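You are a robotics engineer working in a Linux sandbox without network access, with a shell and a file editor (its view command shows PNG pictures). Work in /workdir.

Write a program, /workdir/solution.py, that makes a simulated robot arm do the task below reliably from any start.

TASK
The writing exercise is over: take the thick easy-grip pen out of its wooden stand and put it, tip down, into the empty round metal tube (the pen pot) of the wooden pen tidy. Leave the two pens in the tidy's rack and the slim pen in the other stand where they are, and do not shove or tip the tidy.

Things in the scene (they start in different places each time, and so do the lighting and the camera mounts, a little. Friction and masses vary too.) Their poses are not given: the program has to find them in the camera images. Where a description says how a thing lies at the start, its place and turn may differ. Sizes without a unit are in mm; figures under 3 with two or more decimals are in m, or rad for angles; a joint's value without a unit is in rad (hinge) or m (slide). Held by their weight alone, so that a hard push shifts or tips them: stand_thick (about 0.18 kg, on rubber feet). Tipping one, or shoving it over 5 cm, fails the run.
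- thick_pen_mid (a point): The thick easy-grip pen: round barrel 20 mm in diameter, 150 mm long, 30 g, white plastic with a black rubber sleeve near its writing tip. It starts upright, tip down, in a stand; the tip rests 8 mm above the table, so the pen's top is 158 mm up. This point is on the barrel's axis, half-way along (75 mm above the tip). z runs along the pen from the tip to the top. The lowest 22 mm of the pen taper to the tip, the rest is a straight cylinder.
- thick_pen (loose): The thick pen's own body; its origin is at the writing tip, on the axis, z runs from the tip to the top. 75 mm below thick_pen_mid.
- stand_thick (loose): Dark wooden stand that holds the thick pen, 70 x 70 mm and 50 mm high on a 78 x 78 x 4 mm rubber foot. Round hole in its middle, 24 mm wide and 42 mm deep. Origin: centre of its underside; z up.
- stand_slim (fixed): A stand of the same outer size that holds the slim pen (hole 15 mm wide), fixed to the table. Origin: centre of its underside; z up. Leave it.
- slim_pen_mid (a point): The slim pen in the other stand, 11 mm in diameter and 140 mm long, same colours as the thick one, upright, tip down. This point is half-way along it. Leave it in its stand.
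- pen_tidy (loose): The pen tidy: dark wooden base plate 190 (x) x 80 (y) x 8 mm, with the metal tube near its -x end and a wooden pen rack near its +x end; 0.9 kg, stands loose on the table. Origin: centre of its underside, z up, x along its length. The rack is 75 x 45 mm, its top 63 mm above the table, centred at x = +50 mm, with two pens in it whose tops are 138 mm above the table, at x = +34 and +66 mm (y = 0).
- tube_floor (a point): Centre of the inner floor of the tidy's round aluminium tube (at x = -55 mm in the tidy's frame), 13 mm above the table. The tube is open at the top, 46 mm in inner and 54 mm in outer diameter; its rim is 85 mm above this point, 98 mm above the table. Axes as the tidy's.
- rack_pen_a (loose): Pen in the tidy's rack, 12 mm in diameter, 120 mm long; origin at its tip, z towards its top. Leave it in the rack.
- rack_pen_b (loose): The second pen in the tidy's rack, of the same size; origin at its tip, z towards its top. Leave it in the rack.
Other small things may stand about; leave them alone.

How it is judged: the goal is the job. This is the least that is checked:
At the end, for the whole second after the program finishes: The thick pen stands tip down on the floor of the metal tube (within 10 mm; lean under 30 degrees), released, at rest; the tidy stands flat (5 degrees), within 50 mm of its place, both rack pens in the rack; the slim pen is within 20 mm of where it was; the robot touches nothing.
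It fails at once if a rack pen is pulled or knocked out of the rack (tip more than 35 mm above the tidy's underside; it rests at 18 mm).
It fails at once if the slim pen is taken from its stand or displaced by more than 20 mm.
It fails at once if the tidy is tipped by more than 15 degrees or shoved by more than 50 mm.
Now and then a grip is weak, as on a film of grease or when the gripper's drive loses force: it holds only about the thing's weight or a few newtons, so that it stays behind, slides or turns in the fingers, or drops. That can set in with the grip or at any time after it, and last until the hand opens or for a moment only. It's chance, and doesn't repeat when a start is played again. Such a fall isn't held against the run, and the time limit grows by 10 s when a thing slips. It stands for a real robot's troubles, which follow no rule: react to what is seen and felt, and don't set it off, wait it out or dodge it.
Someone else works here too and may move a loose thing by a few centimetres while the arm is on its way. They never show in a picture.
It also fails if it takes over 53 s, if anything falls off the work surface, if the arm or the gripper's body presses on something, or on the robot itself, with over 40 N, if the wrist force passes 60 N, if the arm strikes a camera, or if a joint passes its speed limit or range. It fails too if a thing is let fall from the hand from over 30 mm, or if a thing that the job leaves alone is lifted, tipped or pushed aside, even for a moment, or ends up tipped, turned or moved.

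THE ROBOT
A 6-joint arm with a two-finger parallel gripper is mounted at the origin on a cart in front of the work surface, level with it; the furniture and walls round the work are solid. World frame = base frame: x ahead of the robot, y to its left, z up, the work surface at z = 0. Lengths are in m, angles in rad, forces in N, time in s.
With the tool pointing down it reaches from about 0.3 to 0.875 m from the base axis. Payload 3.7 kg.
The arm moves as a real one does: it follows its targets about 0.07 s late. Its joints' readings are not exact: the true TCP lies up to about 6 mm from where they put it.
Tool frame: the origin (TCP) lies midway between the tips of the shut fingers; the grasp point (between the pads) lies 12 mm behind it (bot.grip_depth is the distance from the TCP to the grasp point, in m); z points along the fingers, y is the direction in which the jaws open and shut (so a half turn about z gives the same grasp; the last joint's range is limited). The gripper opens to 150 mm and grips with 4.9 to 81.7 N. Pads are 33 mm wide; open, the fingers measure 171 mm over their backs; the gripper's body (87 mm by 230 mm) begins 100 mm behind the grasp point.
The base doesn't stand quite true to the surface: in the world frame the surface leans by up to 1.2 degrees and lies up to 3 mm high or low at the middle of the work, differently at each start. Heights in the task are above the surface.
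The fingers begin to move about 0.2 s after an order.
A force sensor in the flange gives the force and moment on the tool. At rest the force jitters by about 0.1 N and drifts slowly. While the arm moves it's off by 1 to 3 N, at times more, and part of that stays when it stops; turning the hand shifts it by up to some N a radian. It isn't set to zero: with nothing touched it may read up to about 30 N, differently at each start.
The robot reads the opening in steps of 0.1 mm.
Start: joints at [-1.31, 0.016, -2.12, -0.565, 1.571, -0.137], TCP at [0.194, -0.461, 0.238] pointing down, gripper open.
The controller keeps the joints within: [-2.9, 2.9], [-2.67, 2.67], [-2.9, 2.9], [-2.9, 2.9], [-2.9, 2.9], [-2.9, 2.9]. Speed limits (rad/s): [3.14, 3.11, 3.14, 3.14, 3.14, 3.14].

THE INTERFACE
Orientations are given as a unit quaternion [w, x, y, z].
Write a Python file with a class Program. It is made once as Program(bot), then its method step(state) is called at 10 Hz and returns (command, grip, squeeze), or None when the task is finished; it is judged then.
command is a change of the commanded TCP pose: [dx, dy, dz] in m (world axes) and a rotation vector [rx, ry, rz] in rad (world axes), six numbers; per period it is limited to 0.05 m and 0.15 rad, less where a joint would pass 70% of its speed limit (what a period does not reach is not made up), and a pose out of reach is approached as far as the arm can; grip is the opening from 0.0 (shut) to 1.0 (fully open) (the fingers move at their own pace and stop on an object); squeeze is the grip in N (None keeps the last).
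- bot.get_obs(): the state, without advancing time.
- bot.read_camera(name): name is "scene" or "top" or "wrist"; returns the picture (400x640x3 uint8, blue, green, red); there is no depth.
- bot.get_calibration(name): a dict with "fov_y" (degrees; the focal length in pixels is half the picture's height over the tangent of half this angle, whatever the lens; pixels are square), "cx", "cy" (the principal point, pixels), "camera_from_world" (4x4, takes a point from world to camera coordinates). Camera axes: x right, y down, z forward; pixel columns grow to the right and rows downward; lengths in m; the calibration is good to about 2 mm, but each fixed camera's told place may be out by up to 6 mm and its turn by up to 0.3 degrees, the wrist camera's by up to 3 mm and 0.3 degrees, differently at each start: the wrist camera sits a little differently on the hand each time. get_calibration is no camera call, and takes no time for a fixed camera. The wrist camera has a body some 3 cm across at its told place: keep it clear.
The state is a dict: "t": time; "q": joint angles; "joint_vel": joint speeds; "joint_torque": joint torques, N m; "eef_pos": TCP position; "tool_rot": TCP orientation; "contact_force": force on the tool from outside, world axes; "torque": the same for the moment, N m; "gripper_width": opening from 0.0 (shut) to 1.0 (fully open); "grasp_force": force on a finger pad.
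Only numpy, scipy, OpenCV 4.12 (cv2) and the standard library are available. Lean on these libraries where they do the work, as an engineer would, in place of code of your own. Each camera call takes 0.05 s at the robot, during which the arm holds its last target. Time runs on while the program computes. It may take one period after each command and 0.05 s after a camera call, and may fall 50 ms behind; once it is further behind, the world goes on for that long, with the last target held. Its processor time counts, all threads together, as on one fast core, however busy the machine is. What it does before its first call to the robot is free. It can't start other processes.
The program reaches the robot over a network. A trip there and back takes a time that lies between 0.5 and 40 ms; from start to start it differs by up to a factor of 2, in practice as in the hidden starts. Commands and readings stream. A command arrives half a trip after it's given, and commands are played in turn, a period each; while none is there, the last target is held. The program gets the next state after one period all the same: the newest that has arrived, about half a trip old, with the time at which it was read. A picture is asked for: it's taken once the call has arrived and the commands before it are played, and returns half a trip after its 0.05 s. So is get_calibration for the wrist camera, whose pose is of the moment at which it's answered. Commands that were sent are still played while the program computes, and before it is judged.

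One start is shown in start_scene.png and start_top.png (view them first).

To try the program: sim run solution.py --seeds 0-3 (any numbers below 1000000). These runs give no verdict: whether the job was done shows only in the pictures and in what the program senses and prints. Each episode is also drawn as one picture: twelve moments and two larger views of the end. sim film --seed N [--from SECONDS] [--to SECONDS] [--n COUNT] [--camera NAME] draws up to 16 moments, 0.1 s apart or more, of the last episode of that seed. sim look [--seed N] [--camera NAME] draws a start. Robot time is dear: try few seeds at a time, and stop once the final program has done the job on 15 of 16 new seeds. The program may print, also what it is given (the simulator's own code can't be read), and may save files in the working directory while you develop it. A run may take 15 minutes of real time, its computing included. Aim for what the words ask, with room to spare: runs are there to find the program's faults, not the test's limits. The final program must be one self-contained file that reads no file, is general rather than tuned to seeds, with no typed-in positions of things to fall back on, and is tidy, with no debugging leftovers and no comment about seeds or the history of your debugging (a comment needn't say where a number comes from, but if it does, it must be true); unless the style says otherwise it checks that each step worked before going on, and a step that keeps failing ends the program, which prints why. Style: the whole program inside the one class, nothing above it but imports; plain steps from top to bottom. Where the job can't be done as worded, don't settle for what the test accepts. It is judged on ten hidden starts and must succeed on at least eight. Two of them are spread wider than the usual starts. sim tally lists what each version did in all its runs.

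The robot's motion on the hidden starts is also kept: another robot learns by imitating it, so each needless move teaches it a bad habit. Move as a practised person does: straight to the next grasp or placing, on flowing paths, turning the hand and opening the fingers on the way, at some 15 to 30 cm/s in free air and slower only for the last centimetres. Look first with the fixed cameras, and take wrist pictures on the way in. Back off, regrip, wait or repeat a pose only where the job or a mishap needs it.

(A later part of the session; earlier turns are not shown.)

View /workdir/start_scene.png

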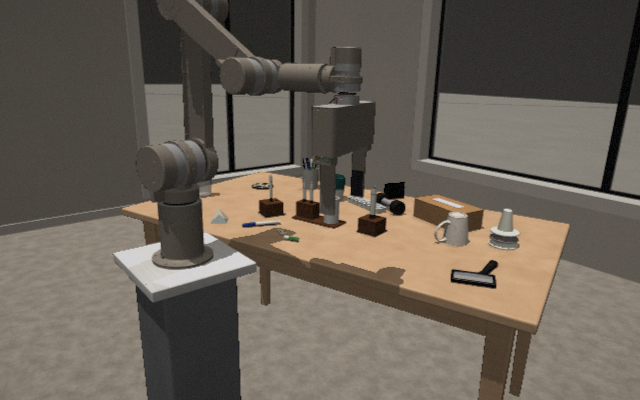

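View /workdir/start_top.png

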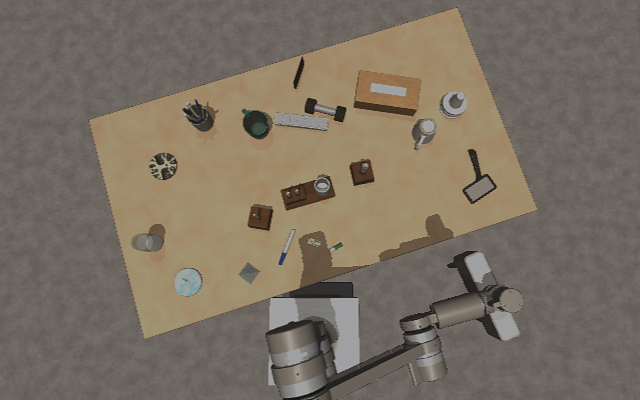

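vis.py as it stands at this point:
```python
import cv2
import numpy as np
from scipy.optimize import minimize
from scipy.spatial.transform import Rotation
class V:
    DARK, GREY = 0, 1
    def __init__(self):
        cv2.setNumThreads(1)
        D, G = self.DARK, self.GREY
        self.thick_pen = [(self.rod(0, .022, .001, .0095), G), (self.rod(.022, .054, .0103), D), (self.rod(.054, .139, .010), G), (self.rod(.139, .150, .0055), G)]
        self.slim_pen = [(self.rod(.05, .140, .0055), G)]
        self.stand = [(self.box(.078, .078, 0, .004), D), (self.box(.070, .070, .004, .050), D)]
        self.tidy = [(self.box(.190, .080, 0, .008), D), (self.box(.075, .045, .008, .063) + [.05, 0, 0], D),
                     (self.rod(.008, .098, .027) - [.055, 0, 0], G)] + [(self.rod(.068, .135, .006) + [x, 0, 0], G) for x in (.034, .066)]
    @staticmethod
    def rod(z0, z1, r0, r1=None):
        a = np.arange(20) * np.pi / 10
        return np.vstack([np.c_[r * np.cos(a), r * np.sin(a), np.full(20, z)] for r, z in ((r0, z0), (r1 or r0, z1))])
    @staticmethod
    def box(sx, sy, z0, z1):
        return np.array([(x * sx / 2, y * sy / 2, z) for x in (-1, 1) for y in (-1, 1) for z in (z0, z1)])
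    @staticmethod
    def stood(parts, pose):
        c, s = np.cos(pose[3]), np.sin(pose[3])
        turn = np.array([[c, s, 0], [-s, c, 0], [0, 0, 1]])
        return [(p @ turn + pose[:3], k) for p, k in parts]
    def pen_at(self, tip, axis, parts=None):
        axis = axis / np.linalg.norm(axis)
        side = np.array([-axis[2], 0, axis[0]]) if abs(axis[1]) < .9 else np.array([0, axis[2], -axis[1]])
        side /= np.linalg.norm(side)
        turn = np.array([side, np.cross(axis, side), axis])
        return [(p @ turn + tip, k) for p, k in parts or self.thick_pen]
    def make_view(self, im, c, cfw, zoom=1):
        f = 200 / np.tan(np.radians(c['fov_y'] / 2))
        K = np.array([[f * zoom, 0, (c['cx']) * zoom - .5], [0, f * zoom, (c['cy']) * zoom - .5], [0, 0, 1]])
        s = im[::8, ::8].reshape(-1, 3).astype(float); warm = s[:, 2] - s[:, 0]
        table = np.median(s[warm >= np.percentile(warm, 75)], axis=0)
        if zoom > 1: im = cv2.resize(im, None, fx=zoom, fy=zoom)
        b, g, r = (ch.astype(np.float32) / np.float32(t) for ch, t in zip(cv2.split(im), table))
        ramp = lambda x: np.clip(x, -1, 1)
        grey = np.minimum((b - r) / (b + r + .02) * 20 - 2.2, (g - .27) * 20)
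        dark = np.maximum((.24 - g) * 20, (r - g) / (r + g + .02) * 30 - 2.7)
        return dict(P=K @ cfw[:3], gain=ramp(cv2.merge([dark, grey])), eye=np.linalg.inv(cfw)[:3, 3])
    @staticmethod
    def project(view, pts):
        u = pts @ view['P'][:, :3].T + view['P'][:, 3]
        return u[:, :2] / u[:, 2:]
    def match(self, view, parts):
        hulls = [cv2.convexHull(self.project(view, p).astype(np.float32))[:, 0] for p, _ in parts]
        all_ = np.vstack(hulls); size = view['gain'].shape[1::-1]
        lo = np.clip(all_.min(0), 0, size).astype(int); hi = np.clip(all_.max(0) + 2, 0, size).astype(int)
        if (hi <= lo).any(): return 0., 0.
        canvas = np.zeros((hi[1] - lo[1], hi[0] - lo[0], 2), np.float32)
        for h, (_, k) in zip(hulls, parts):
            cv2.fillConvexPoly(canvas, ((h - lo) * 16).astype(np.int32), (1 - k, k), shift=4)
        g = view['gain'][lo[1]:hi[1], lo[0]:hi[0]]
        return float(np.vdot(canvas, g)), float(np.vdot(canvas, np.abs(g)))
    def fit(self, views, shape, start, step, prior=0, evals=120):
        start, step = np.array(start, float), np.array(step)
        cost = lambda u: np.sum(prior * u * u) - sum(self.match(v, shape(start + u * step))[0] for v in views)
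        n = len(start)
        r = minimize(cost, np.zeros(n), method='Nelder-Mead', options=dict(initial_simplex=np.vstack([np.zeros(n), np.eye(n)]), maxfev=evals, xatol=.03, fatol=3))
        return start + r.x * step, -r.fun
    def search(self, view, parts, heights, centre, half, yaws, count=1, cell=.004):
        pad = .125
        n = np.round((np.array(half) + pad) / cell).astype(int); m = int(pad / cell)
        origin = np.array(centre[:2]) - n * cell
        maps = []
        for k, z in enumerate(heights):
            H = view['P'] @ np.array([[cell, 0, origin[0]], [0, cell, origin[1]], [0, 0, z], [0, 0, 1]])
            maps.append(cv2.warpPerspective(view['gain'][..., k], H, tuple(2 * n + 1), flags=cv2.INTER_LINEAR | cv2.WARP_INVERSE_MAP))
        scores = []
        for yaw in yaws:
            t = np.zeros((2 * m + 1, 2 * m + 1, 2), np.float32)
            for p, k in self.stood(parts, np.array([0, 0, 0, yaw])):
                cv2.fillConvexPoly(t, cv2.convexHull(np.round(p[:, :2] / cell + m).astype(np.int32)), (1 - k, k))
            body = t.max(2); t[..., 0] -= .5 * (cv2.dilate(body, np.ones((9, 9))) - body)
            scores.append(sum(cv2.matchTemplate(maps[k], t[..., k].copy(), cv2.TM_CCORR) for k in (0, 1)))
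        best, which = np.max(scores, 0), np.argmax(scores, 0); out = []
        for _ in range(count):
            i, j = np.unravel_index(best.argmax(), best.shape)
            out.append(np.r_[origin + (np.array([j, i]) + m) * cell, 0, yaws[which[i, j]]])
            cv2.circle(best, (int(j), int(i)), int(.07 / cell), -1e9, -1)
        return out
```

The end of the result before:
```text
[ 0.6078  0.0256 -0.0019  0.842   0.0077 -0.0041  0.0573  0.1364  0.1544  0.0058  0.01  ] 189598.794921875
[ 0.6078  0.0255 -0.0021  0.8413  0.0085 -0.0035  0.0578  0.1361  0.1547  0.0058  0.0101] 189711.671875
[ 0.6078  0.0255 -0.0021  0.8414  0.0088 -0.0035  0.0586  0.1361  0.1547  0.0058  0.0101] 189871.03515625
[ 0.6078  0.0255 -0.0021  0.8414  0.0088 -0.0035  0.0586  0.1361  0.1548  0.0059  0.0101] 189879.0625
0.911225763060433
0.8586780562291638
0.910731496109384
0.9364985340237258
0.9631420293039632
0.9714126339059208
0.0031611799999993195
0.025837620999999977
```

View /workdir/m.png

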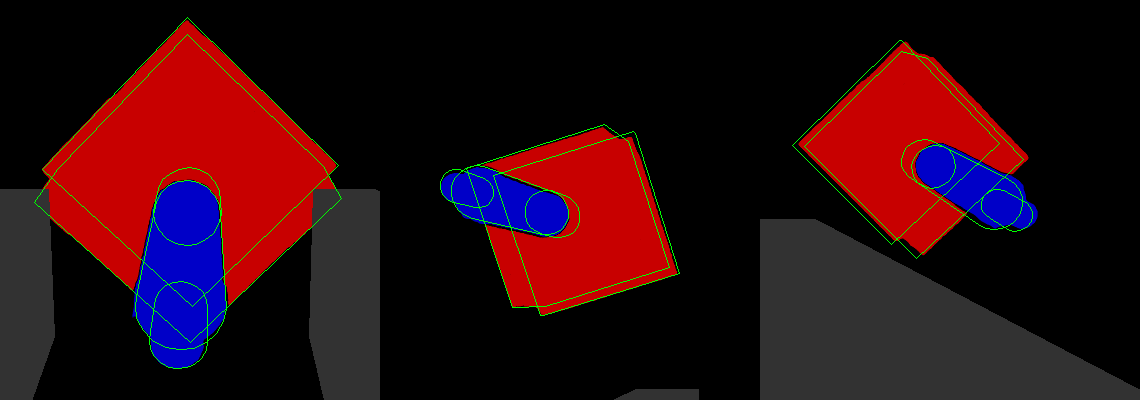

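```bash
cd /workdir; cat > solution.py <<'E'
import cv2
import numpy as np
from scipy.interpolate import CubicHermiteSpline
from scipy.optimize import minimize
from scipy.spatial.transform import Rotation


class Program:
    """Moves the thick pen from its stand into the tube of the pen tidy.

    Things are found by drawing their known shapes over a picture sorted into dark and grey
    pixels. Motion is a sum of smooth, overlapping strokes, so it can be corrected in flight.
    Units are m, rad, N and s. A standing thing's pose is [x, y, z, yaw].
    """

    DARK, GREY = 0, 1
    UP = np.array([0., 0., 1.])
    PERIOD = 0.1
    FULL_OPENING, OPENING, SQUEEZE = 0.150, 0.070, 20.
    GRASP_LENGTH = 0.115                # from the pen's tip to the grasp point
    STAND_FLOOR, TUBE_FLOOR, TUBE_RIM, PEN_TOP = 0.008, 0.013, 0.098, 0.158
    LINKS = (0.2746, 0.0682, 0.4156, 0.3268, 0.2126, 0.2768)
    FLANGE_TURN = Rotation.from_matrix([[0, -1, 0], [0, 0, -1], [1, 0, 0]])

    def __init__(self, bot):
        cv2.setNumThreads(1)
        self.bot = bot
        dark, grey = self.DARK, self.GREY
        self.barrel_shape = [(self.rod(.054, .133, .010), grey), (self.rod(.133, .150, .0058), grey)]
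        self.pen_shape = [(self.rod(0, .022, .001, .009), grey), (self.rod(.022, .054, .010), dark)]
        self.pen_shape += self.barrel_shape
        self.stand_shape = [(self.box(.078, .078, 0, .004), dark), (self.box(.070, .070, .004, .050), dark)]
        self.thick_shape = self.stand_shape + self.laid(self.barrel_shape, self.STAND_FLOOR * self.UP, self.UP)
        self.slim_shape = self.stand_shape + [(self.rod(.058, .146, .0055), grey)]
        self.tidy_shape = [(self.box(.190, .080, 0, .008), dark),
                           (self.box(.075, .045, .008, .063) + [.050, 0, 0], dark),
                           (self.rod(.008, self.TUBE_RIM, .027) - [.055, 0, 0], grey),
                           (self.rod(.068, .135, .006) + [.034, 0, 0], grey),
                           (self.rod(.068, .135, .006) + [.066, 0, 0], grey)]
        self.plan = np.zeros((0, 6))    # the commands still to be sent
        self.opening = self.OPENING
        self.holding = False
        self.job = self.do_job()

    def step(self, state):
        self.state = state
        try:
            return next(self.job, None)
        except RuntimeError as reason:
            print(f"Stopped at {state['t']:.1f} s: {reason}")
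            return None

    # ---------------------------------------------------------------- the job

    def do_job(self):
        self.halt()
        self.calibrate_wrist_camera()
        self.survey()
        for _ in range(4):
            held = yield from self.take_from_stand()
            if held and (yield from self.put_in_tube()):
                yield from self.let_go()
                print(f"The pen stands in the tube ({self.state['t']:.1f} s).")
                return
            yield from self.play()
        raise RuntimeError("the pen could not be brought to the tube in four tries")

    def survey(self):
        """Finds the tidy and both stands in the top picture, and tells the stands apart."""
        view = self.top_view()
        reach = dict(centre=(.55, 0), half=(.35, .75))
        guess = self.search(view, self.tidy_shape, (.01, .06), yaws=np.radians(range(0, 360, 15)), **reach)[0]
        self.tidy, quality = self.fit_standing(view, self.tidy_shape, guess)
        if quality < .5:
            raise RuntimeError("the tidy is not in the top picture")
        self.blank(view, self.stood(self.tidy_shape, self.tidy), -1)
        guesses = self.search(view, self.thick_shape, (.04, .10), yaws=np.radians(range(0, 90, 18)), count=3, **reach)
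        stands = sorted((self.fit_standing(view, self.thick_shape, g) for g in guesses), key=lambda s: -s[1])[:2]
        if stands[1][1] < .4:
            raise RuntimeError("the two stands are not in the top picture")
        self.slim, self.stand = sorted((pose for pose, _ in stands), key=lambda pose: self.thickness(view, pose))
        self.pen_axis = self.UP

    def take_from_stand(self):
        """Comes down over the standing pen and grips it. Returns whether it is held."""
        def aim():
            side = self.rot.apply([0, 1, 0])    # the jaws right a sideways lean, so centre them on the hole
            along = self.pen_axis - side * (self.pen_axis @ side)
            return self.stand[:3] + (self.STAND_FLOOR - self.bot.grip_depth) * self.UP + self.GRASP_LENGTH * along

        self.opening = self.OPENING
        height = max(self.pos[2], self.PEN_TOP + .04)
        yield from self.arrive(aim, self.look_at_stand, .075, height, self.facing_out(self.stand))
        self.stroke(aim(), speed=.15)
        if not (yield from self.play(leave=3, force_limit=12)):
            return False
        self.look_at_stand()
        if np.linalg.norm((aim() - self.pos)[:2]) > .012:
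            return False
        self.stroke(aim())
        return (yield from self.grip(self.pen_axis))

    def grip(self, pen_axis):
        """Shuts the fingers, checks the width and sees how the pen sits between them."""
        yield from self.play(leave=3)
        self.opening = 0.
        for _ in range(15):
            yield from self.tick()
            if self.width() < .024 and (self.state["grasp_force"] > self.SQUEEZE / 2 or self.width() < .005):
                break
        if not .016 < self.width() < .024:
            return False
        axis = self.rot.inv().apply(pen_axis)
        self.seat = np.array([0., self.GRASP_LENGTH, np.arctan2(axis[0], -axis[2])])
        self.holding = True
        self.fit_held_pen(self.wrist_view(), (30, 30, 10))
        return True

    def put_in_tube(self):
        """Carries the pen to the tube and lowers it until the floor is felt."""
        rot = self.facing_out(self.tube_floor())

        def aim():
            return self.tube_floor() - rot.apply(self.held_pen()[0])

        height = aim()[2] + self.crossing_height(self.pos, self.tube_floor()) - self.TUBE_FLOOR
        if not (yield from self.arrive(aim, self.look_at_tidy, self.TUBE_RIM - self.TUBE_FLOOR + .035, height, rot)):
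            return False
        self.stroke(aim() + .012 * self.UP, speed=.16)
        if not (yield from self.play(leave=1, force_limit=10)):
            return False
        yield from self.touch_down(.026)
        return self.holding

    def let_go(self):
        self.holding = False
        self.opening = self.OPENING
        for _ in range(15):
            yield from self.tick()
            if self.width() > .035:
                break
        else:
            raise RuntimeError("the fingers do not open")
        self.stroke(self.pos + .095 * self.UP, speed=.2)
        yield from self.play()

    # ---------------------------------------------------------------- moving

    def arrive(self, aim, look, hover, height, rot):
        """Rises to `height`, crosses over and sinks to `hover` above aim(), which look() keeps
        up to date. Returns while still moving, so that the next stroke flows on from this one."""
        def overhead():
            return np.r_[aim()[:2], self.pos[2]]

        start = 0
        if height > self.pos[2] + .003:
            start = self.stroke(np.r_[self.pos[:2], height]) - 3
        distance = np.linalg.norm(overhead() - self.pos)
        end = self.stroke(overhead(), rot, start)
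        self.stroke(aim() + hover * self.UP, start=max(start, end - 5), speed=.15)
        if distance > .15:
            while np.linalg.norm(self.plan[:, :2].sum(0)) > .12:
                if not (yield from self.play(leave=len(self.plan) - 1)):
                    return False
            look()
            self.stroke(aim() + hover * self.UP, speed=.15)
        for _ in range(4):
            if not (yield from self.play(leave=3)):
                return False
            look()
            miss = np.linalg.norm(overhead() - self.pos)
            if miss < .008:
                self.stroke(overhead())
                return True
            self.stroke(aim() + hover * self.UP, speed=.15)
            yield from self.play(leave=1)
        raise RuntimeError("the hand does not come into line with its target")

    def stroke(self, pos, rot=None, start=0, speed=.28):
        """Adds a smooth move from the plan's end pose to `pos`, `rot`, beginning `start` periods
        from now. Returns the number of periods until it ends."""
        move = pos - self.pos
        turn = np.zeros(3) if rot is None else (rot * self.rot.inv()).as_rotvec()
        seconds = max(np.linalg.norm(move) / speed, np.linalg.norm(turn) / 1.0, 1e-6)
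        shares = np.convolve(np.ones(int(np.ceil(seconds / self.PERIOD))), np.hanning(6)[1:-1])
        progress = np.r_[0, np.cumsum(shares) / shares.sum()]
        path = self.pos + np.outer(progress, move)
        if np.linalg.norm(move[:2]) > .3:       # bow a long move outwards if it would graze the base
            radii = np.linalg.norm(path[:, :2], axis=1)
            near = radii.argmin()
            bow = max(0., min(.36, radii[0], radii[-1]) - radii[near])
            path[:, :2] += np.outer(np.sin(np.pi * progress), bow * path[near, :2] / radii[near])
        self.add(np.diff(np.c_[path, np.outer(progress, turn)], axis=0), start)
        self.pos, self.rot = path[-1], self.rot if rot is None else rot
        return start + len(shares)

    def add(self, commands, start=0):
        end = start + len(commands)
        self.plan = np.pad(self.plan, ((0, max(0, end - len(self.plan))), (0, 0)))
        self.plan[start:end] += commands

    def tick(self):
        """Sends the next command and takes note if the pen has left the fingers."""
        command = self.plan[0] if len(self.plan) else np.zeros(6)
        self.plan = self.plan[1:]
        self.sent_pos = self.sent_pos + command[:3]
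        self.sent_rot = Rotation.from_rotvec(command[3:]) * self.sent_rot
        yield command, self.opening / self.FULL_OPENING, self.SQUEEZE
        if self.holding and self.width() < .006:
            print(f"The pen slipped out at {self.state['t']:.1f} s.")
            self.holding = False

    def play(self, leave=0, force_limit=25):
        """Plays the plan until `leave` periods remain. Stops and returns False if the pen is lost
        or the hand meets something."""
        holding, free = self.holding, self.state["contact_force"]
        while len(self.plan) > leave:
            yield from self.tick()
            if self.holding != holding or np.linalg.norm(self.state["contact_force"] - free) > force_limit:
                self.halt()
                return False
        return True

    def halt(self):
        self.plan = np.zeros((0, 6))
        if not hasattr(self, "sent_pos"):
            self.sent_pos = self.state["eef_pos"]
            self.sent_rot = Rotation.from_quat(self.state["tool_rot"], scalar_first=True)
        self.pos, self.rot = self.sent_pos, self.sent_rot

    def touch_down(self, depth):
        """Creeps down by `depth` at most. Returns whether something was felt."""
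        forces = [self.state["contact_force"][2]]
        for _ in range(round(depth / .003)):
            self.pos = self.pos - .003 * self.UP
            self.add([[0, 0, -.003, 0, 0, 0]])
            yield from self.tick()
            forces.append(self.state["contact_force"][2])
            if forces[-1] - np.median(forces[:-1]) > 4.5:
                self.halt()
                ease = (self.state["eef_pos"][2] - self.pos[2]) * self.UP
                self.pos = self.pos + ease
                self.add([np.r_[ease, 0, 0, 0]])
                return True
        return False

    def crossing_height(self, start, end):
        """How high the pen's tip has to travel to clear the tube and any pens along the way."""
        way = np.linspace(start[:2], end[:2], 50)
        pens = [self.slim[:2]] + [points[:, :2].mean(0) for points, _ in self.stood(self.tidy_shape[3:], self.tidy)]
        in_the_way = any(np.linalg.norm(way - pen, axis=1).min() < .07 for pen in pens)
        return .148 + .04 if in_the_way else self.TUBE_RIM + .04

    @staticmethod
    def facing_out(place):
        """The hand pointing down, with the camera on the side away from the base."""
        return Rotation.from_euler("ZX", [np.arctan2(place[1], place[0]), np.pi])

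    def forward(self, q):
        """The TCP's position and the hand's orientation at the joint angles q."""
        height, offset, upper, fore, wrist, tool = self.LINKS
        links = Rotation.from_euler("ZY", [[q[0], pitch] for pitch in np.cumsum([q[1], -q[2], q[3]])])
        rot = links[2] * Rotation.from_euler("ZY", [q[4], -q[5]]) * self.FLANGE_TURN
        reach = links.apply([[0, offset, upper], [0, 0, fore], [0, 0, wrist]]).sum(0)
        return height * self.UP + reach + rot.apply([0, 0, tool]), rot

    def width(self):
        return self.state["gripper_width"] * self.FULL_OPENING

    # ---------------------------------------------------------------- looking at things

    def look_at_stand(self):
        view = self.without_hand(self.wrist_view())
        self.stand, quality = self.track(view, self.thick_shape, (.04, .10), self.stand)
        if quality < .5:
            raise RuntimeError("the wrist camera does not find the thick pen's stand")
        mouth = self.stand[:3] + .045 * self.UP

        def barrel(lean):
            axis = np.r_[lean, 1]
            return self.laid(self.barrel_shape, mouth - (.045 - self.STAND_FLOOR) * axis, axis)

        lean = self.fit([view], barrel, [0, 0], .05 * np.eye(2), prior=5)
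        self.pen_axis = np.r_[lean, 1] / np.linalg.norm(np.r_[lean, 1])
        self.pen_quality = self.quality(view, barrel(lean))

    def look_at_tidy(self):
        view = self.wrist_view()
        if self.holding:
            self.fit_held_pen(view, (100, 1, 5))
        self.tidy, quality = self.track(self.without_hand(view), self.tidy_shape, (.02, .06), self.tidy)
        if quality < .5:
            raise RuntimeError("the wrist camera does not find the tidy")

    def tube_floor(self):
        return self.stood([(np.array([-.055, 0, self.TUBE_FLOOR]), None)], self.tidy)[0][0]

    def thickness(self, view, pose):
        """Positive if the pen in the stand at `pose` looks more like the thick one than the slim one."""
        thick, slim = (self.match(view, self.stood(shape, pose))[0] for shape in (self.thick_shape, self.slim_shape))
        return thick - slim

    def held_pen(self, seat=None):
        """The held pen's tip and axis in the tool frame. Its seat is its offset across the pads,
        its length beyond the grasp point and its turn between the pads."""
        offset, length, turn = self.seat if seat is None else seat
        axis = np.array([np.sin(turn), 0, -np.cos(turn)])
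        return np.array([offset, 0, -self.bot.grip_depth]) - length * axis, axis

    def fit_held_pen(self, view, prior):
        view = dict(view, projection=view["from_tool"])
        self.seat = self.fit([view], lambda seat: self.laid(self.barrel_shape, *self.held_pen(seat)),
                             self.seat, np.diag([.003, .006, .04]), np.array(prior))

    def track(self, view, shape, heights, pose):
        """Fits a standing thing again, and searches the neighbourhood if it has been moved."""
        found = self.fit_standing(view, shape, pose)
        if found[1] < .85:
            guess = self.search(view, shape, heights, pose, (.07, .07), pose[3] + np.radians(range(-45, 46, 15)))[0]
            guess[2] = pose[2]
            found = max(found, self.fit_standing(view, shape, guess), key=lambda fit: fit[1])
        return found

    def fit_standing(self, view, shape, pose):
        sight = view["eye"] - pose[:3]      # a change of height goes along the line of sight
        steps = np.array([[.005, 0, 0, 0], [0, .005, 0, 0], np.r_[.006 * sight / sight[2], 0], [0, 0, 0, .08]])
        pose = self.fit([view], lambda x: self.stood(shape, x), pose, steps, np.array([0, 0, 20, 0]))
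        return pose, self.quality(view, self.stood(shape, pose))

    # ---------------------------------------------------------------- pictures

    def calibrate_wrist_camera(self):
        """Reads the camera's place on the hand, and centres it sideways on the fingertips it sees."""
        picture = self.bot.read_camera("wrist")
        calibration = self.bot.get_calibration("wrist")
        self.wrist_lens = self.lens(calibration)
        self.wrist_mount = calibration["camera_from_world"] @ self.matrix(self.pos, self.rot)
        view = dict(projection=self.wrist_lens @ self.wrist_mount[:3])
        brightness = np.log(picture.mean(2, dtype=np.float32) + 10)
        shifts = np.linspace(-.005, .005, 41)
        found = []
        for side in (-1, 1):
            x, y = np.meshgrid(np.linspace(-.01, .01, 30), side * self.width() / 2 + shifts)
            pixels = self.project(view, np.c_[x.ravel(), y.ravel(), 0 * x.ravel()]).astype(np.float32)
            across = cv2.remap(brightness, pixels.reshape(*x.shape, 2), None, cv2.INTER_LINEAR).mean(1)
            found.append(shifts[np.argmax(-side * np.gradient(across))])
        if abs(found[0] - found[1]) < .004:
            self.wrist_mount[:3, 3] += self.wrist_mount[:3, 1] * np.mean(found)

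    def top_view(self):
        calibration = self.bot.get_calibration("top")
        picture = cv2.resize(self.bot.read_camera("top"), None, fx=2, fy=2)
        return self.view(picture, self.lens(calibration, 2), calibration["camera_from_world"])

    def wrist_view(self):
        """A wrist picture, with the hand's pose at the start of the 0.05 s that it takes."""
        before = self.bot.get_obs()
        picture = self.bot.read_camera("wrist")
        after = self.bot.get_obs()
        joints = CubicHermiteSpline(*([before[key], after[key]] for key in ("t", "q", "joint_vel")))
        hand = self.matrix(*self.forward(joints(max(before["t"], after["t"] - .05))))
        view = self.view(picture, self.wrist_lens, self.wrist_mount @ np.linalg.inv(hand))
        return dict(view, from_tool=self.wrist_lens @ self.wrist_mount[:3])

    def view(self, picture, lens, camera_from_world):
        """Rates every pixel from -1 to 1 as dark (wood, rubber) and as grey (plastic, metal).
        Colours are taken relative to the table's, which makes light and shade matter little."""
        sample = picture[::8, ::8].reshape(-1, 3).astype(np.float32)
        warmth = sample[:, 2] - sample[:, 0]
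        table = np.median(sample[warmth >= np.percentile(warmth, 75)], axis=0)
        blue, green, red = (channel / level for channel, level in zip(cv2.split(picture), table))
        dark = np.maximum(20 * (.24 - green), 30 * (red - green) / (red + green + .02) - 2.7)
        grey = np.minimum(20 * (green - .27), 20 * (blue - red) / (blue + red + .02) - 2.2)
        return dict(rating=cv2.merge([dark, grey]).clip(-1, 1), projection=lens @ camera_from_world[:3],
                    eye=np.linalg.inv(camera_from_world)[:3, 3])

    def without_hand(self, view):
        """The wrist view with what the hand and its load hide rated as unknown."""
        view = dict(view, rating=view["rating"].copy())
        half = self.width() / 2
        hidden = [(self.box(.095, .25, -.112, -.108), None)]
        for side in (-1, 1):
            tip = self.box(.038, .015, .002, .002) + [0, side * (half + .0055), 0]
            root = self.box(.050, .036, -.11, -.11) + [0, side * (half + .016), 0]
            hidden.append((np.vstack([tip, root]), None))
        if self.holding:
            hidden += self.laid([(self.rod(0, .024, .003, .012), None), (self.rod(.022, .152, .012), None)],
                                *self.held_pen())
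        self.blank(dict(view, projection=view["from_tool"]), hidden, 0)
        return view

    @staticmethod
    def lens(calibration, zoom=1):
        focal = zoom * 200 / np.tan(np.radians(calibration["fov_y"]) / 2)
        return np.array([[focal, 0, zoom * calibration["cx"] - .5], [0, focal, zoom * calibration["cy"] - .5], [0, 0, 1]])

    @staticmethod
    def matrix(pos, rot):
        return np.vstack([np.c_[rot.as_matrix(), pos], [0, 0, 0, 1]])

    # ---------------------------------------------------------------- matching shapes to pictures
    # A shape is a list of convex parts (corner points, colour), drawn in that order.

    def search(self, view, shape, heights, centre, half, yaws, count=1):
        """Rough poses of a shape, by sliding its plan view over the picture seen from above.
        `heights` are the levels at which its dark and its grey parts mostly lie."""
        cell, margin = .004, 31
        cells = np.round(np.array(half) / cell).astype(int) + margin
        corner = np.array(centre[:2]) - cells * cell
        maps = []
        for colour, z in enumerate(heights):
            warp = view["projection"] @ [[cell, 0, corner[0]], [0, cell, corner[1]], [0, 0, z], [0, 0, 1]]
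            maps.append(cv2.warpPerspective(view["rating"][..., colour], warp, tuple(2 * cells + 1),
                                            flags=cv2.INTER_LINEAR | cv2.WARP_INVERSE_MAP))
        scores = []
        for yaw in yaws:
            template = np.zeros((2 * margin + 1, 2 * margin + 1, 2), np.float32)
            for points, colour in self.stood(shape, np.array([0, 0, 0, yaw])):
                outline = cv2.convexHull(np.round(points[:, :2] / cell + margin).astype(np.int32))
                cv2.fillConvexPoly(template, outline, (1 - colour, colour))
            body = template.max(2)
            template -= .4 * (cv2.dilate(body, np.ones((7, 7))) - body)[..., None]
            scores.append(sum(cv2.matchTemplate(m, t, cv2.TM_CCORR) for m, t in zip(maps, cv2.split(template))))
        best, best_yaw = np.max(scores, 0), np.argmax(scores, 0)
        poses = []
        for _ in range(count):
            column, row = cv2.minMaxLoc(best)[3]
            poses.append(np.r_[corner + (np.array([column, row]) + margin) * cell, 0, yaws[best_yaw[row, column]]])
            cv2.circle(best, (column, row), int(.07 / cell), -1e9, -1)
        return poses

    def fit(self, views, shape_at, start, steps, prior=0):
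        """The parameters near `start` whose shape matches best. The rows of `steps` are typical
        changes, and `prior` is what each of them costs, in pixels."""
        def cost(u):
            shape = shape_at(start + u @ steps)
            return np.sum(prior * u * u) - sum(self.match(view, shape)[0] for view in views)

        u = np.zeros(len(steps))
        for size in (1., -.5):
            simplex = u + np.vstack([0 * u, size * np.eye(len(u))])
            options = dict(initial_simplex=simplex, maxfev=22 * len(u), xatol=.05, fatol=5)
            u = minimize(cost, u, method="Nelder-Mead", options=options).x
        return start + u @ steps

    def match(self, view, shape):
        """The summed rating of the pixels a shape covers, and the most that it could have been."""
        outlines = self.outlines(view, shape)
        corners, size = np.vstack(outlines), view["rating"].shape[1::-1]
        low, high = np.clip([corners.min(0), corners.max(0) + 2], 0, size).astype(int)
        rating = view["rating"][low[1]:high[1], low[0]:high[0]].copy()
        if not rating.size:
            return 0., 0.
        drawing = np.zeros_like(rating)
        for outline, (_, colour) in zip(outlines, shape):
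            cv2.fillConvexPoly(drawing, (16 * (outline - low)).astype(np.int32), (1 - colour, colour), shift=4)
        return float(np.vdot(drawing, rating)), float(np.vdot(drawing, np.abs(rating)))

    def quality(self, view, shape):
        score, most = self.match(view, shape)
        return score / (most + 20)

    def blank(self, view, shape, rating):
        for outline in self.outlines(view, shape):
            cv2.fillConvexPoly(view["rating"], outline.round().astype(np.int32), (rating, rating))

    def outlines(self, view, shape):
        return [cv2.convexHull(self.project(view, points).astype(np.float32))[:, 0] for points, _ in shape]

    @staticmethod
    def project(view, points):
        pixels = points @ view["projection"][:, :3].T + view["projection"][:, 3]
        return pixels[:, :2] / pixels[:, 2:]

    @staticmethod
    def stood(shape, pose):
        cos, sin = np.cos(pose[3]), np.sin(pose[3])
        turn = np.array([[cos, sin, 0], [-sin, cos, 0], [0, 0, 1]])
        return [(points @ turn + pose[:3], colour) for points, colour in shape]

    @staticmethod
    def laid(shape, origin, axis):
        """A round shape with its z along `axis`."""
        x, y, z = axis / np.linalg.norm(axis)
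        cos, sin, out = np.cos(np.arctan2(y, x)), np.sin(np.arctan2(y, x)), np.hypot(x, y)
        turn = np.array([[z * cos, z * sin, -out], [-sin, cos, 0], [x, y, z]])
        return [(points @ turn + origin, colour) for points, colour in shape]

    @staticmethod
    def rod(bottom, top, radius, top_radius=None):
        angles = np.radians(range(0, 360, 18))
        return np.vstack([np.c_[r * np.cos(angles), r * np.sin(angles), z + 0 * angles]
                          for r, z in ((radius, bottom), (top_radius or radius, top))])

    @staticmethod
    def box(length, width, bottom, top):
        return np.array([(x * length / 2, y * width / 2, z) for x in (-1, 1) for y in (-1, 1) for z in (bottom, top)])
E
cat > devtail.py <<'E'

import pickle, time, traceback
Base = Program
class Spy:
    def __init__(s, bot, pics): s.b=bot; s.pics=pics; s.grip_depth=bot.grip_depth; s.get_obs=bot.get_obs; s.get_calibration=bot.get_calibration
    def read_camera(s, n):
        im=s.b.read_camera(n); s.pics.append(dict(n=n,im=im,st=s.b.get_obs())); return im
class Program(Base):
    def __init__(s, bot):
        np.set_printoptions(precision=1,suppress=True,linewidth=170)
        s.pics=[]; s.log=[]; super().__init__(Spy(bot,s.pics)); s.endn=0
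    def view(s,p,l,c):
        s.pics[-1].update(lens=l,cfw=c); return super().view(p,l,c)
    def step(s, st):
        t=time.process_time()
        try: r=super().step(st) if not s.endn else None
        except Exception: traceback.print_exc(); print(traceback.format_exc()); r=None
        s.log.append(dict(st,cmd=r,cpu=time.process_time()-t))
        if r is None:
            s.wrist_view(); s.endn+=1
            if s.endn<4: return np.zeros(6),s.opening/.15,20
            s.bot.read_camera('scene')
            name='%03d%03d'%(abs(s.slim[0])*1000,abs(s.slim[1])*1000) if hasattr(s,'slim') else 'x'
            print('log',name,'cpu',[round(l['cpu'],2) for l in s.log if l['cpu']>.06])
            pickle.dump((s.log,s.pics,{k:getattr(s,k,None) for k in('tidy','stand','slim','wrist_mount','wrist_lens','seat')}),open(f'/workdir/data/run_{name}.pkl','wb'))
        return r
    def survey(s):
        super().survey(); print('survey',s.stand[:3]*1e3,s.slim[:3]*1e3,s.tube_floor()*1e3,'mount',np.linalg.inv(s.wrist_mount)[:3,3]*1e3)
    def thickness(s,v,p):
        r=super().thickness(v,p); print('thickness',round(r),end='; '); return r
    def track(s,v,sh,h,p):
        r=super().track(v,sh,h,p); print('%.1f'%s.state['t'],'tidy ' if sh is s.tidy_shape else 'stand',(r[0]-p)[:3]*1e3,'z %.1f q %.2f'%(r[0][2]*1e3,r[1]),'tcp',(s.state['eef_pos']-r[0][:3])*1e3); return r
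    def look_at_stand(s):
        r=super().look_at_stand(); print('    lean',np.degrees(s.pen_axis[:2]),getattr(s,'pen_quality',r)); return r
    def fit_held_pen(s,v,p):
        r=super().fit_held_pen(v,p); print('    seat',s.seat*[1e3,1e3,57.3],'w %.1f f %.1f'%(s.width()*1e3,s.state['grasp_force'])); return r
    def touch_down(s,d):
        n=len(s.log); r=yield from super().touch_down(d)
        print('touch',r,np.array([l['contact_force'][2] for l in s.log[n-3:]]+[s.state['contact_force'][2]]),'tip-floor',(s.state['eef_pos']+s.rot.apply(s.held_pen()[0])-s.tube_floor())*1e3 if s.holding else ''); return r
E
cat > go.sh <<'E'
cat solution.py devtail.py $2 > dev.py; sim run dev.py --seeds $1
E
sh go.sh 1-3
```

```text
seed 1: ran (10.93 s, 0.22 s of it while the program computed)
  peaks (forces smoothed over 0.04 s; joint_speed as a share of its limit): {'wrist_N': 16.35, 'joint_speed': 0.25}
  printed:
    thickness 158; thickness -93; survey [ 556.1 -251.9   -1.4] [441.2 -16.   -1.3] [449.4 330.1  10.4] mount [  73.5    8.3 -206.8]
    1.6 stand [ 2.6 -8.5 -9.5] z -10.9 q 0.86 tcp [-105.6  -50.9  250.9]
        lean [1.2 0.6] 0.9353625122942273
    2.1 stand [-4.   1.1 -5.6] z -16.5 q 0.85 tcp [ -7.7  -8.2 224.9]
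        lean [ 2.  -0.6] 0.9785403302443781
    2.8 stand [-0.8 -0.3  2.4] z -14.1 q 0.89 tcp [  5.1  -2.2 142.6]
        lean [ 4.2 -4.1] 0.9147158903659662
        seat [ -7.1 105.1   1.2] w 19.5 f 20.0
        seat [ -7.1 105.    1.2] w 19.5 f 20.0
    6.1 tidy  [  2.8 -12.3  -5.1] z -7.7 q 0.89 tcp [  72.8 -127.2  238.4]
        seat [ -7.1 105.    1.2] w 19.5 f 20.0
    6.4 tidy  [ 0.2 -2.4 -1.2] z -8.9 q 0.92 tcp [ 63.8 -74.7 237. ]
    touch True [-2.5 -3.7 -3.6 -3.6 -3.  -2.8 -2.4 12.2] tip-floor [1.9 1.  5. ]
    The pen stands in the tube (9.0 s).
    log 441015 cpu [0.76, 0.21, 0.22, 0.12, 0.06, 0.16, 0.19]
seed 2: ran (11.65 s, 0.15 s of it while the program computed)
  peaks (forces smoothed over 0.04 s; joint_speed as a share of its limit): {'wrist_N': 18.57, 'joint_speed': 0.23}
  printed:
    thickness 131; thickness -187; survey [581.7 301.2  -3.4] [ 524.6 -240.7   -3.5] [514.8 157.5   7.9] mount [  73.5    5.3 -206.7]
    3.2 stand [-7.4 -7.9 -0.7] z -4.1 q 0.93 tcp [ -49.  -101.2  243.7]
        lean [-0.1  0.2] 0.9509897362248828
    3.7 stand [-0.7 -2.5 -0.8] z -4.8 q 0.96 tcp [ -6.7 -12.3 222.9]
        lean [-0.4  0.2] 0.95911741048378
    4.4 stand [-0.1  0.3  2.6] z -2.3 q 0.99 tcp [ -0.4  -0.4 142.4]
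        lean [-1.4  0.8] 0.940446644545757
        seat [  0.8 114.2  -0.8] w 19.5 f 20.0
        seat [  0.8 114.2  -0.6] w 19.5 f 20.0
    6.4 tidy  [-10.3 -11.7  -2.1] z -7.2 q 0.97 tcp [ 17.1 118.3 243.4]
        seat [  0.8 114.2  -0.6] w 19.5 f 20.0
    6.8 tidy  [1.8 2.3 3.9] z -3.3 q 0.93 tcp [-15.4  53.7 233.6]
    touch True [ -8.   -8.8 -10.6  -9.   -9.4  -8.8  -8.   -9.   -9.3   4.7] tip-floor [ 1.7  0.1 -1.2]
    The pen stands in the tube (9.6 s).
    log 524240 cpu [0.69, 0.15, 0.09, 0.12, 0.13, 0.16]
seed 3: ran (10.26 s, 0.14 s of it while the program computed)
  peaks (forces smoothed over 0.04 s; joint_speed as a share of its limit): {'wrist_N': 12.32, 'joint_speed': 0.36}
  printed:
    thickness 145; thickness -195; survey [ 404.1 -262.1   -3.1] [627.8  22.6  -4.4] [536.2 238.7   9.3] mount [  73.5    6.2 -206.7]
    1.1 stand [-2.6  6.6 -6.3] z -9.4 q 0.96 tcp [ -98.  -102.   247.9]
        lean [-0.2  0.3] 0.9350135978724222
    1.7 stand [ 0.6 -1.  -3.9] z -13.3 q 0.97 tcp [-10.9  -8.4 223.8]
        lean [-1.2  0.9] 0.9575423928935471
    2.3 stand [-0.1 -0.8  5. ] z -8.3 q 0.99 tcp [ -1.8   1.6 138.5]
        lean [-0.9  0.5] 0.9543777670988655
        seat [  0.5 115.8  -0.5] w 19.5 f 20.0
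        seat [  0.4 116.4  -0.5] w 19.5 f 20.0
    5.4 tidy  [ 1.5  0.7 -2.3] z -6.0 q 0.91 tcp [ -50.6 -166.2  246.7]
        seat [  0.1 117.2  -0.7] w 19.5 f 20.0
    5.6 tidy  [ 0.2 -0.6 -0.2] z -6.1 q 0.92 tcp [ -36.6 -115.1  245.5]
    touch True [-0.1 -0.1  0.4  0.2 -0.5 -0.2  0.   0.1 10. ] tip-floor [ 0.9 -0.8  0.9]
    The pen stands in the tube (8.3 s).
    log 627022 cpu [0.79, 0.14, 0.13, 0.12, 0.06, 0.17, 0.14]
seed 1 drawn, picture: /workdir/pics/film_6_1.png
seed 2 drawn, picture: /workdir/pics/film_6_2.png
seed 3 drawn, picture: /workdir/pics/film_6_3.png
3 run
```

View /workdir/pics/film_6_1.png

```bash
cd /workdir; cat > show.py <<'E'
import sys,pickle,cv2,numpy as np
from solution import Program
s=Program(None)
def cls(p):
    g=s.view(p['im'],np.eye(3),np.eye(4))['rating'].clip(0);return (np.dstack([g[...,1],g[...,1]*.5,g[...,0]])*255).astype(np.uint8)
rows=[]
for n in sys.argv[1:]:
    log,P,d=pickle.load(open(f'data/run_{n}.pkl','rb'));W=[p for p in P if p['n']=='wrist']
    ids=[2,3,4,len(W)-5,len(W)-4,len(W)-1]
    rows.append(np.hstack([W[i]['im'][100:330,190:430] for i in ids]));rows.append(np.hstack([cls(W[i])[100:330,190:430] for i in ids]))
cv2.imwrite('m.png',np.vstack(rows))
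E
python3 show.py 441015 524240 627022; python3 -c "
import pickle,numpy as np
np.set_printoptions(precision=1,suppress=True,linewidth=170)
log,P,d=pickle.load(open('data/run_441015.pkl','rb'))
for a,b in zip(log,log[1:]): print('%.2f'%b['t'],b['eef_pos']*1e3,'v %.0f'%(1e3*np.linalg.norm(b['eef_pos']-a['eef_pos'])/(b['t']-a['t'])),b['contact_force'],round(b['gripper_width']*150,1))
"
```

View /workdir/m.png

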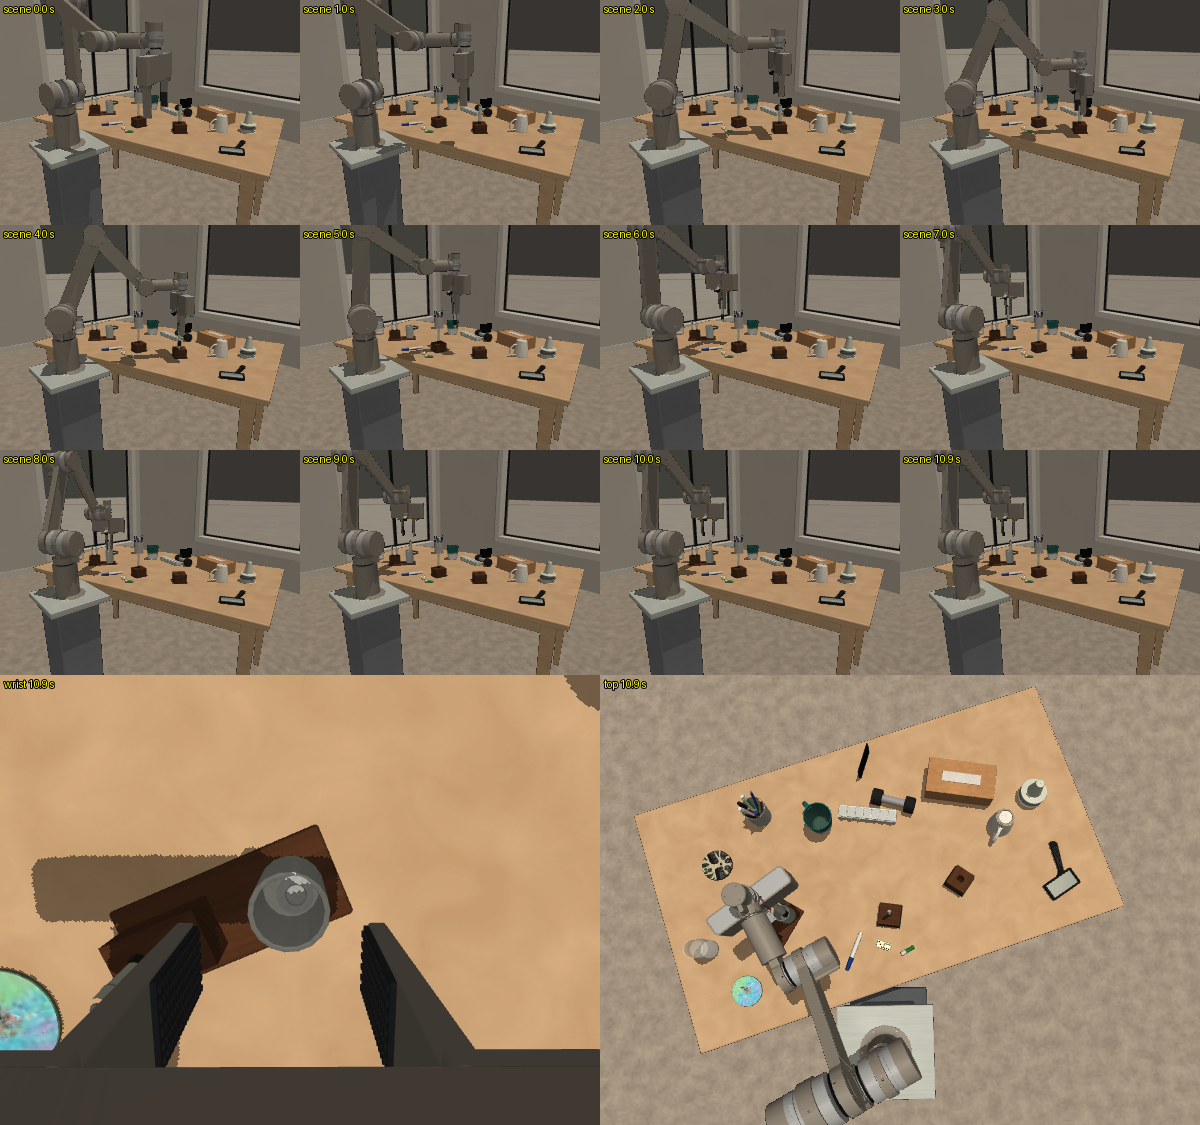

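```text
0.42 [ 194.2 -460.6  238.4] v 1 [ 0.  -5.9 -2.5] 150.0
0.52 [ 199.2 -458.3  239. ] v 55 [-1.4 -6.2 -1.9] 150.0
0.62 [ 213.2 -450.3  239. ] v 161 [-0.6 -5.9 -3.2] 141.5
0.72 [ 234.9 -437.6  238.9] v 252 [ 1.1 -5.9 -4.5] 125.0
0.82 [ 259.4 -423.2  239. ] v 285 [ 1.5 -4.3 -3.7] 107.6
0.92 [ 283.7 -408.5  239.2] v 283 [ 0.6 -4.6 -3.2] 89.8
1.02 [ 307.9 -394.6  239.4] v 280 [ 2.2 -5.9 -1.9] 74.1
1.12 [ 332.1 -380.7  239.5] v 279 [ 1.5 -4.8 -3.3] 70.5
1.22 [ 356.3 -366.9  239.7] v 279 [ 2.3 -4.1 -2.7] 70.0
1.32 [ 380.6 -353.2  239.9] v 279 [ 2.6 -4.3 -1.1] 70.0
1.42 [ 404.8 -339.3  239.9] v 279 [ 3.6 -3.5 -3. ] 70.0
1.52 [ 428.9 -325.3  240. ] v 279 [ 3.1 -4.2 -2.2] 70.0
1.62 [ 453.1 -311.3  240. ] v 279 [ 2.  -0.9 -3.8] 70.0
1.78 [ 478.5 -296.9  238.9] v 175 [-0.3 -3.4 -2. ] 70.0
1.88 [ 500.5 -286.6  235.3] v 246 [ 2.4 -1.2  0.2] 70.0
1.98 [ 526.7 -276.3  224.8] v 300 [ 3.5 -1.9 -1.1] 70.0
2.08 [ 547.  -267.5  208.5] v 275 [ 5.7  0.1 -2.9] 70.0
2.31 [ 558.4 -263.   193.9] v 85 [ 3.6 -1.6 -0.2] 70.0
2.41 [ 561.1 -263.2  184.6] v 97 [ 4.2 -1.2 -1.4] 70.0
2.51 [ 559.6 -262.2  169.1] v 156 [ 3.1 -0.2 -2.5] 70.0
2.61 [ 559.  -261.8  155.2] v 139 [ 3.4 -0.9 -1.8] 70.0
2.71 [ 559.  -261.8  142. ] v 133 [ 3.8 -1.9 -2. ] 70.0
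2.81 [ 559.  -261.9  128.6] v 134 [ 3.7 -1.5 -1.5] 70.0
2.98 [ 558.5 -261.6  113.4] v 91 [ 2.5 -1.1 -1.9] 70.0
3.08 [ 560.7 -262.9  105.5] v 83 [ 3.2 -1.6 -2.8] 70.0
3.17 [ 560.7 -262.9   97. ] v 86 [ 3.8 -1.6 -3.5] 70.0
3.27 [ 562.6 -264.1   95.8] v 26 [ 4.1 -1.3 -3.3] 61.7
3.38 [ 564.4 -265.2   97.3] v 26 [ 3.3 -1.1 -2.4] 45.1
3.48 [ 564.5 -265.2   97.4] v 1 [ 3.4 -1.1 -2.5] 27.6
3.58 [ 564.5 -264.9   97.3] v 3 [ 3.8 -0.8 -2.6] 19.5
3.74 [ 563.9 -264.4   97.3] v 4 [ 4.2 -0.8 -3.7] 19.5
3.84 [ 562.6 -263.5  101.2] v 42 [ 3.7 -1.1 -5.7] 19.5
3.94 [ 562.4 -263.4  115.8] v 146 [ 3.2 -2.1 -7. ] 19.5
4.04 [ 563.  -263.8  140.2] v 244 [ 3.8 -0.4 -4.2] 19.5
4.14 [ 563.7 -264.2  168.3] v 282 [ 4.2 -0.2 -2.5] 19.5
4.24 [ 564.2 -263.8  195.3] v 270 [ 4.  -2.1 -3. ] 19.5
4.34 [ 563.9 -258.8  217.3] v 226 [ 4.  -2.9 -1.4] 19.5
4.44 [ 561.8 -243.9  229.6] v 194 [ 4.1 -3.3 -0.9] 19.5
4.54 [ 556.8 -219.   231.6] v 255 [ 5.  -1.4 -1.8] 19.5
4.64 [ 550.7 -190.6  229.8] v 291 [ 5.3 -1.1 -2.8] 19.5
4.74 [ 545.7 -162.9  229.4] v 281 [ 5.1 -0.1 -3. ] 19.5
4.84 [ 540.9 -135.6  229.6] v 277 [ 4.6  0.4 -2.8] 19.5
4.94 [ 536.1 -108.4  229.6] v 277 [ 4.3 -0.1 -2.5] 19.5
5.04 [531.2 -81.1 229.6] v 277 [ 2.8  1.3 -2.9] 19.5
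5.14 [526.4 -53.9 229.6] v 277 [ 4.5  0.7 -2.3] 19.5
5.24 [521.5 -26.6 229.6] v 277 [ 4.   2.5 -4.5] 19.5
5.34 [516.6   0.6 229.7] v 277 [ 2.7  0.6 -3.2] 19.5
5.44 [511.8  27.9 229.7] v 277 [ 4.   2.  -3.3] 19.5
5.54 [506.9  55.1 229.7] v 277 [ 4.8  2.  -2.3] 19.5
5.64 [502.1  82.4 229.7] v 277 [ 4.3  3.1 -3.7] 19.5
5.74 [496.9 109.6 229.7] v 277 [ 2.6  3.7 -3.3] 19.5
5.84 [491.7 136.8 230.1] v 277 [ 2.9  3.4 -2.8] 19.5
5.94 [487.1 164.1 230.4] v 277 [ 2.2  3.3 -3.6] 19.5
6.04 [482.5 191.4 230.6] v 277 [ 2.8  3.1 -2.3] 19.5
6.14 [477.7 218.7 230.7] v 277 [ 2.6  5.1 -2.9] 19.5
6.32 [472.6 246.8 229.9] v 163 [ 1.9  1.8 -3.6] 19.5
6.42 [468.9 268.8 228.1] v 223 [ 2.   5.5 -2.2] 19.5
6.58 [464.8 293.6 222.9] v 154 [ 1.3  3.1 -2.1] 19.5
6.68 [463.4 309.3 217.8] v 165 [ 0.2  4.9 -2.3] 19.5
6.78 [461.9 320.2 207.6] v 150 [ 0.4  7.4 -2.5] 19.5
6.88 [461.  322.3 193.2] v 146 [ 1.5  6.  -3. ] 19.5
6.98 [460.2 321.9 177.1] v 162 [ 1.   5.2 -2.9] 19.5
7.08 [460.  321.8 161.2] v 158 [ 0.8  5.6 -2.5] 19.5
7.18 [460.1 321.9 145.6] v 156 [ 0.1  6.  -3.7] 19.5
7.28 [459.9 321.8 130.2] v 154 [ 1.   4.3 -3.6] 19.5
7.38 [459.4 321.5 117.1] v 131 [ 0.5  4.8 -3.6] 19.5
7.48 [459.4 321.4 109.7] v 74 [ 0.9  5.7 -3. ] 19.5
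7.58 [460.1 321.5 106. ] v 38 [ 0.9  5.5 -2.8] 19.5
7.68 [460.5 321.5 103.6] v 24 [ 1.6  4.8 -2.4] 19.5
7.78 [462.1 322.3 102.6] v 21 [-0.2  4.7 12.2] 19.5
7.88 [463.1 322.8 102.3] v 11 [ 0.9  5.3 11. ] 19.5
7.98 [461.  321.7 103.1] v 25 [ 1.5  5.  -1.8] 19.5
8.08 [460.6 321.5 103.2] v 4 [ 1.7  5.3 -1.9] 27.9
8.18 [460.5 321.4 103. ] v 2 [ 2.   5.4 -2.1] 44.4
8.28 [459.9 321.1 102.8] v 7 [ 1.2  5.5 -2.2] 62.0
8.38 [458.5 320.3 105.1] v 28 [ 0.9  5.5 -3.3] 69.0
8.48 [458.6 320.4 116. ] v 109 [ 1.8  6.  -4.3] 69.9
8.58 [459.3 320.7 133.8] v 178 [ 1.3  6.4 -3.9] 70.0
8.68 [459.9 321.  154.1] v 202 [ 1.5  5.6 -3.7] 70.0
8.78 [460.3 321.2 173.4] v 194 [ 1.8  5.8 -2.9] 70.0
8.88 [460.8 321.5 189.3] v 159 [ 1.   4.8 -2.1] 70.0
8.98 [461.1 321.6 198. ] v 87 [ 1.1  5.7 -2.1] 70.0
9.15 [460.3 321.2 198.6] v 6 [ 1.7  5.1 -2.5] 70.0
9.32 [460.2 321.2 197.9] v 4 [ 1.2  5.6 -2.7] 70.0
9.49 [460.2 321.1 197.8] v 1 [ 1.3  5.7 -2.8] 70.0
```

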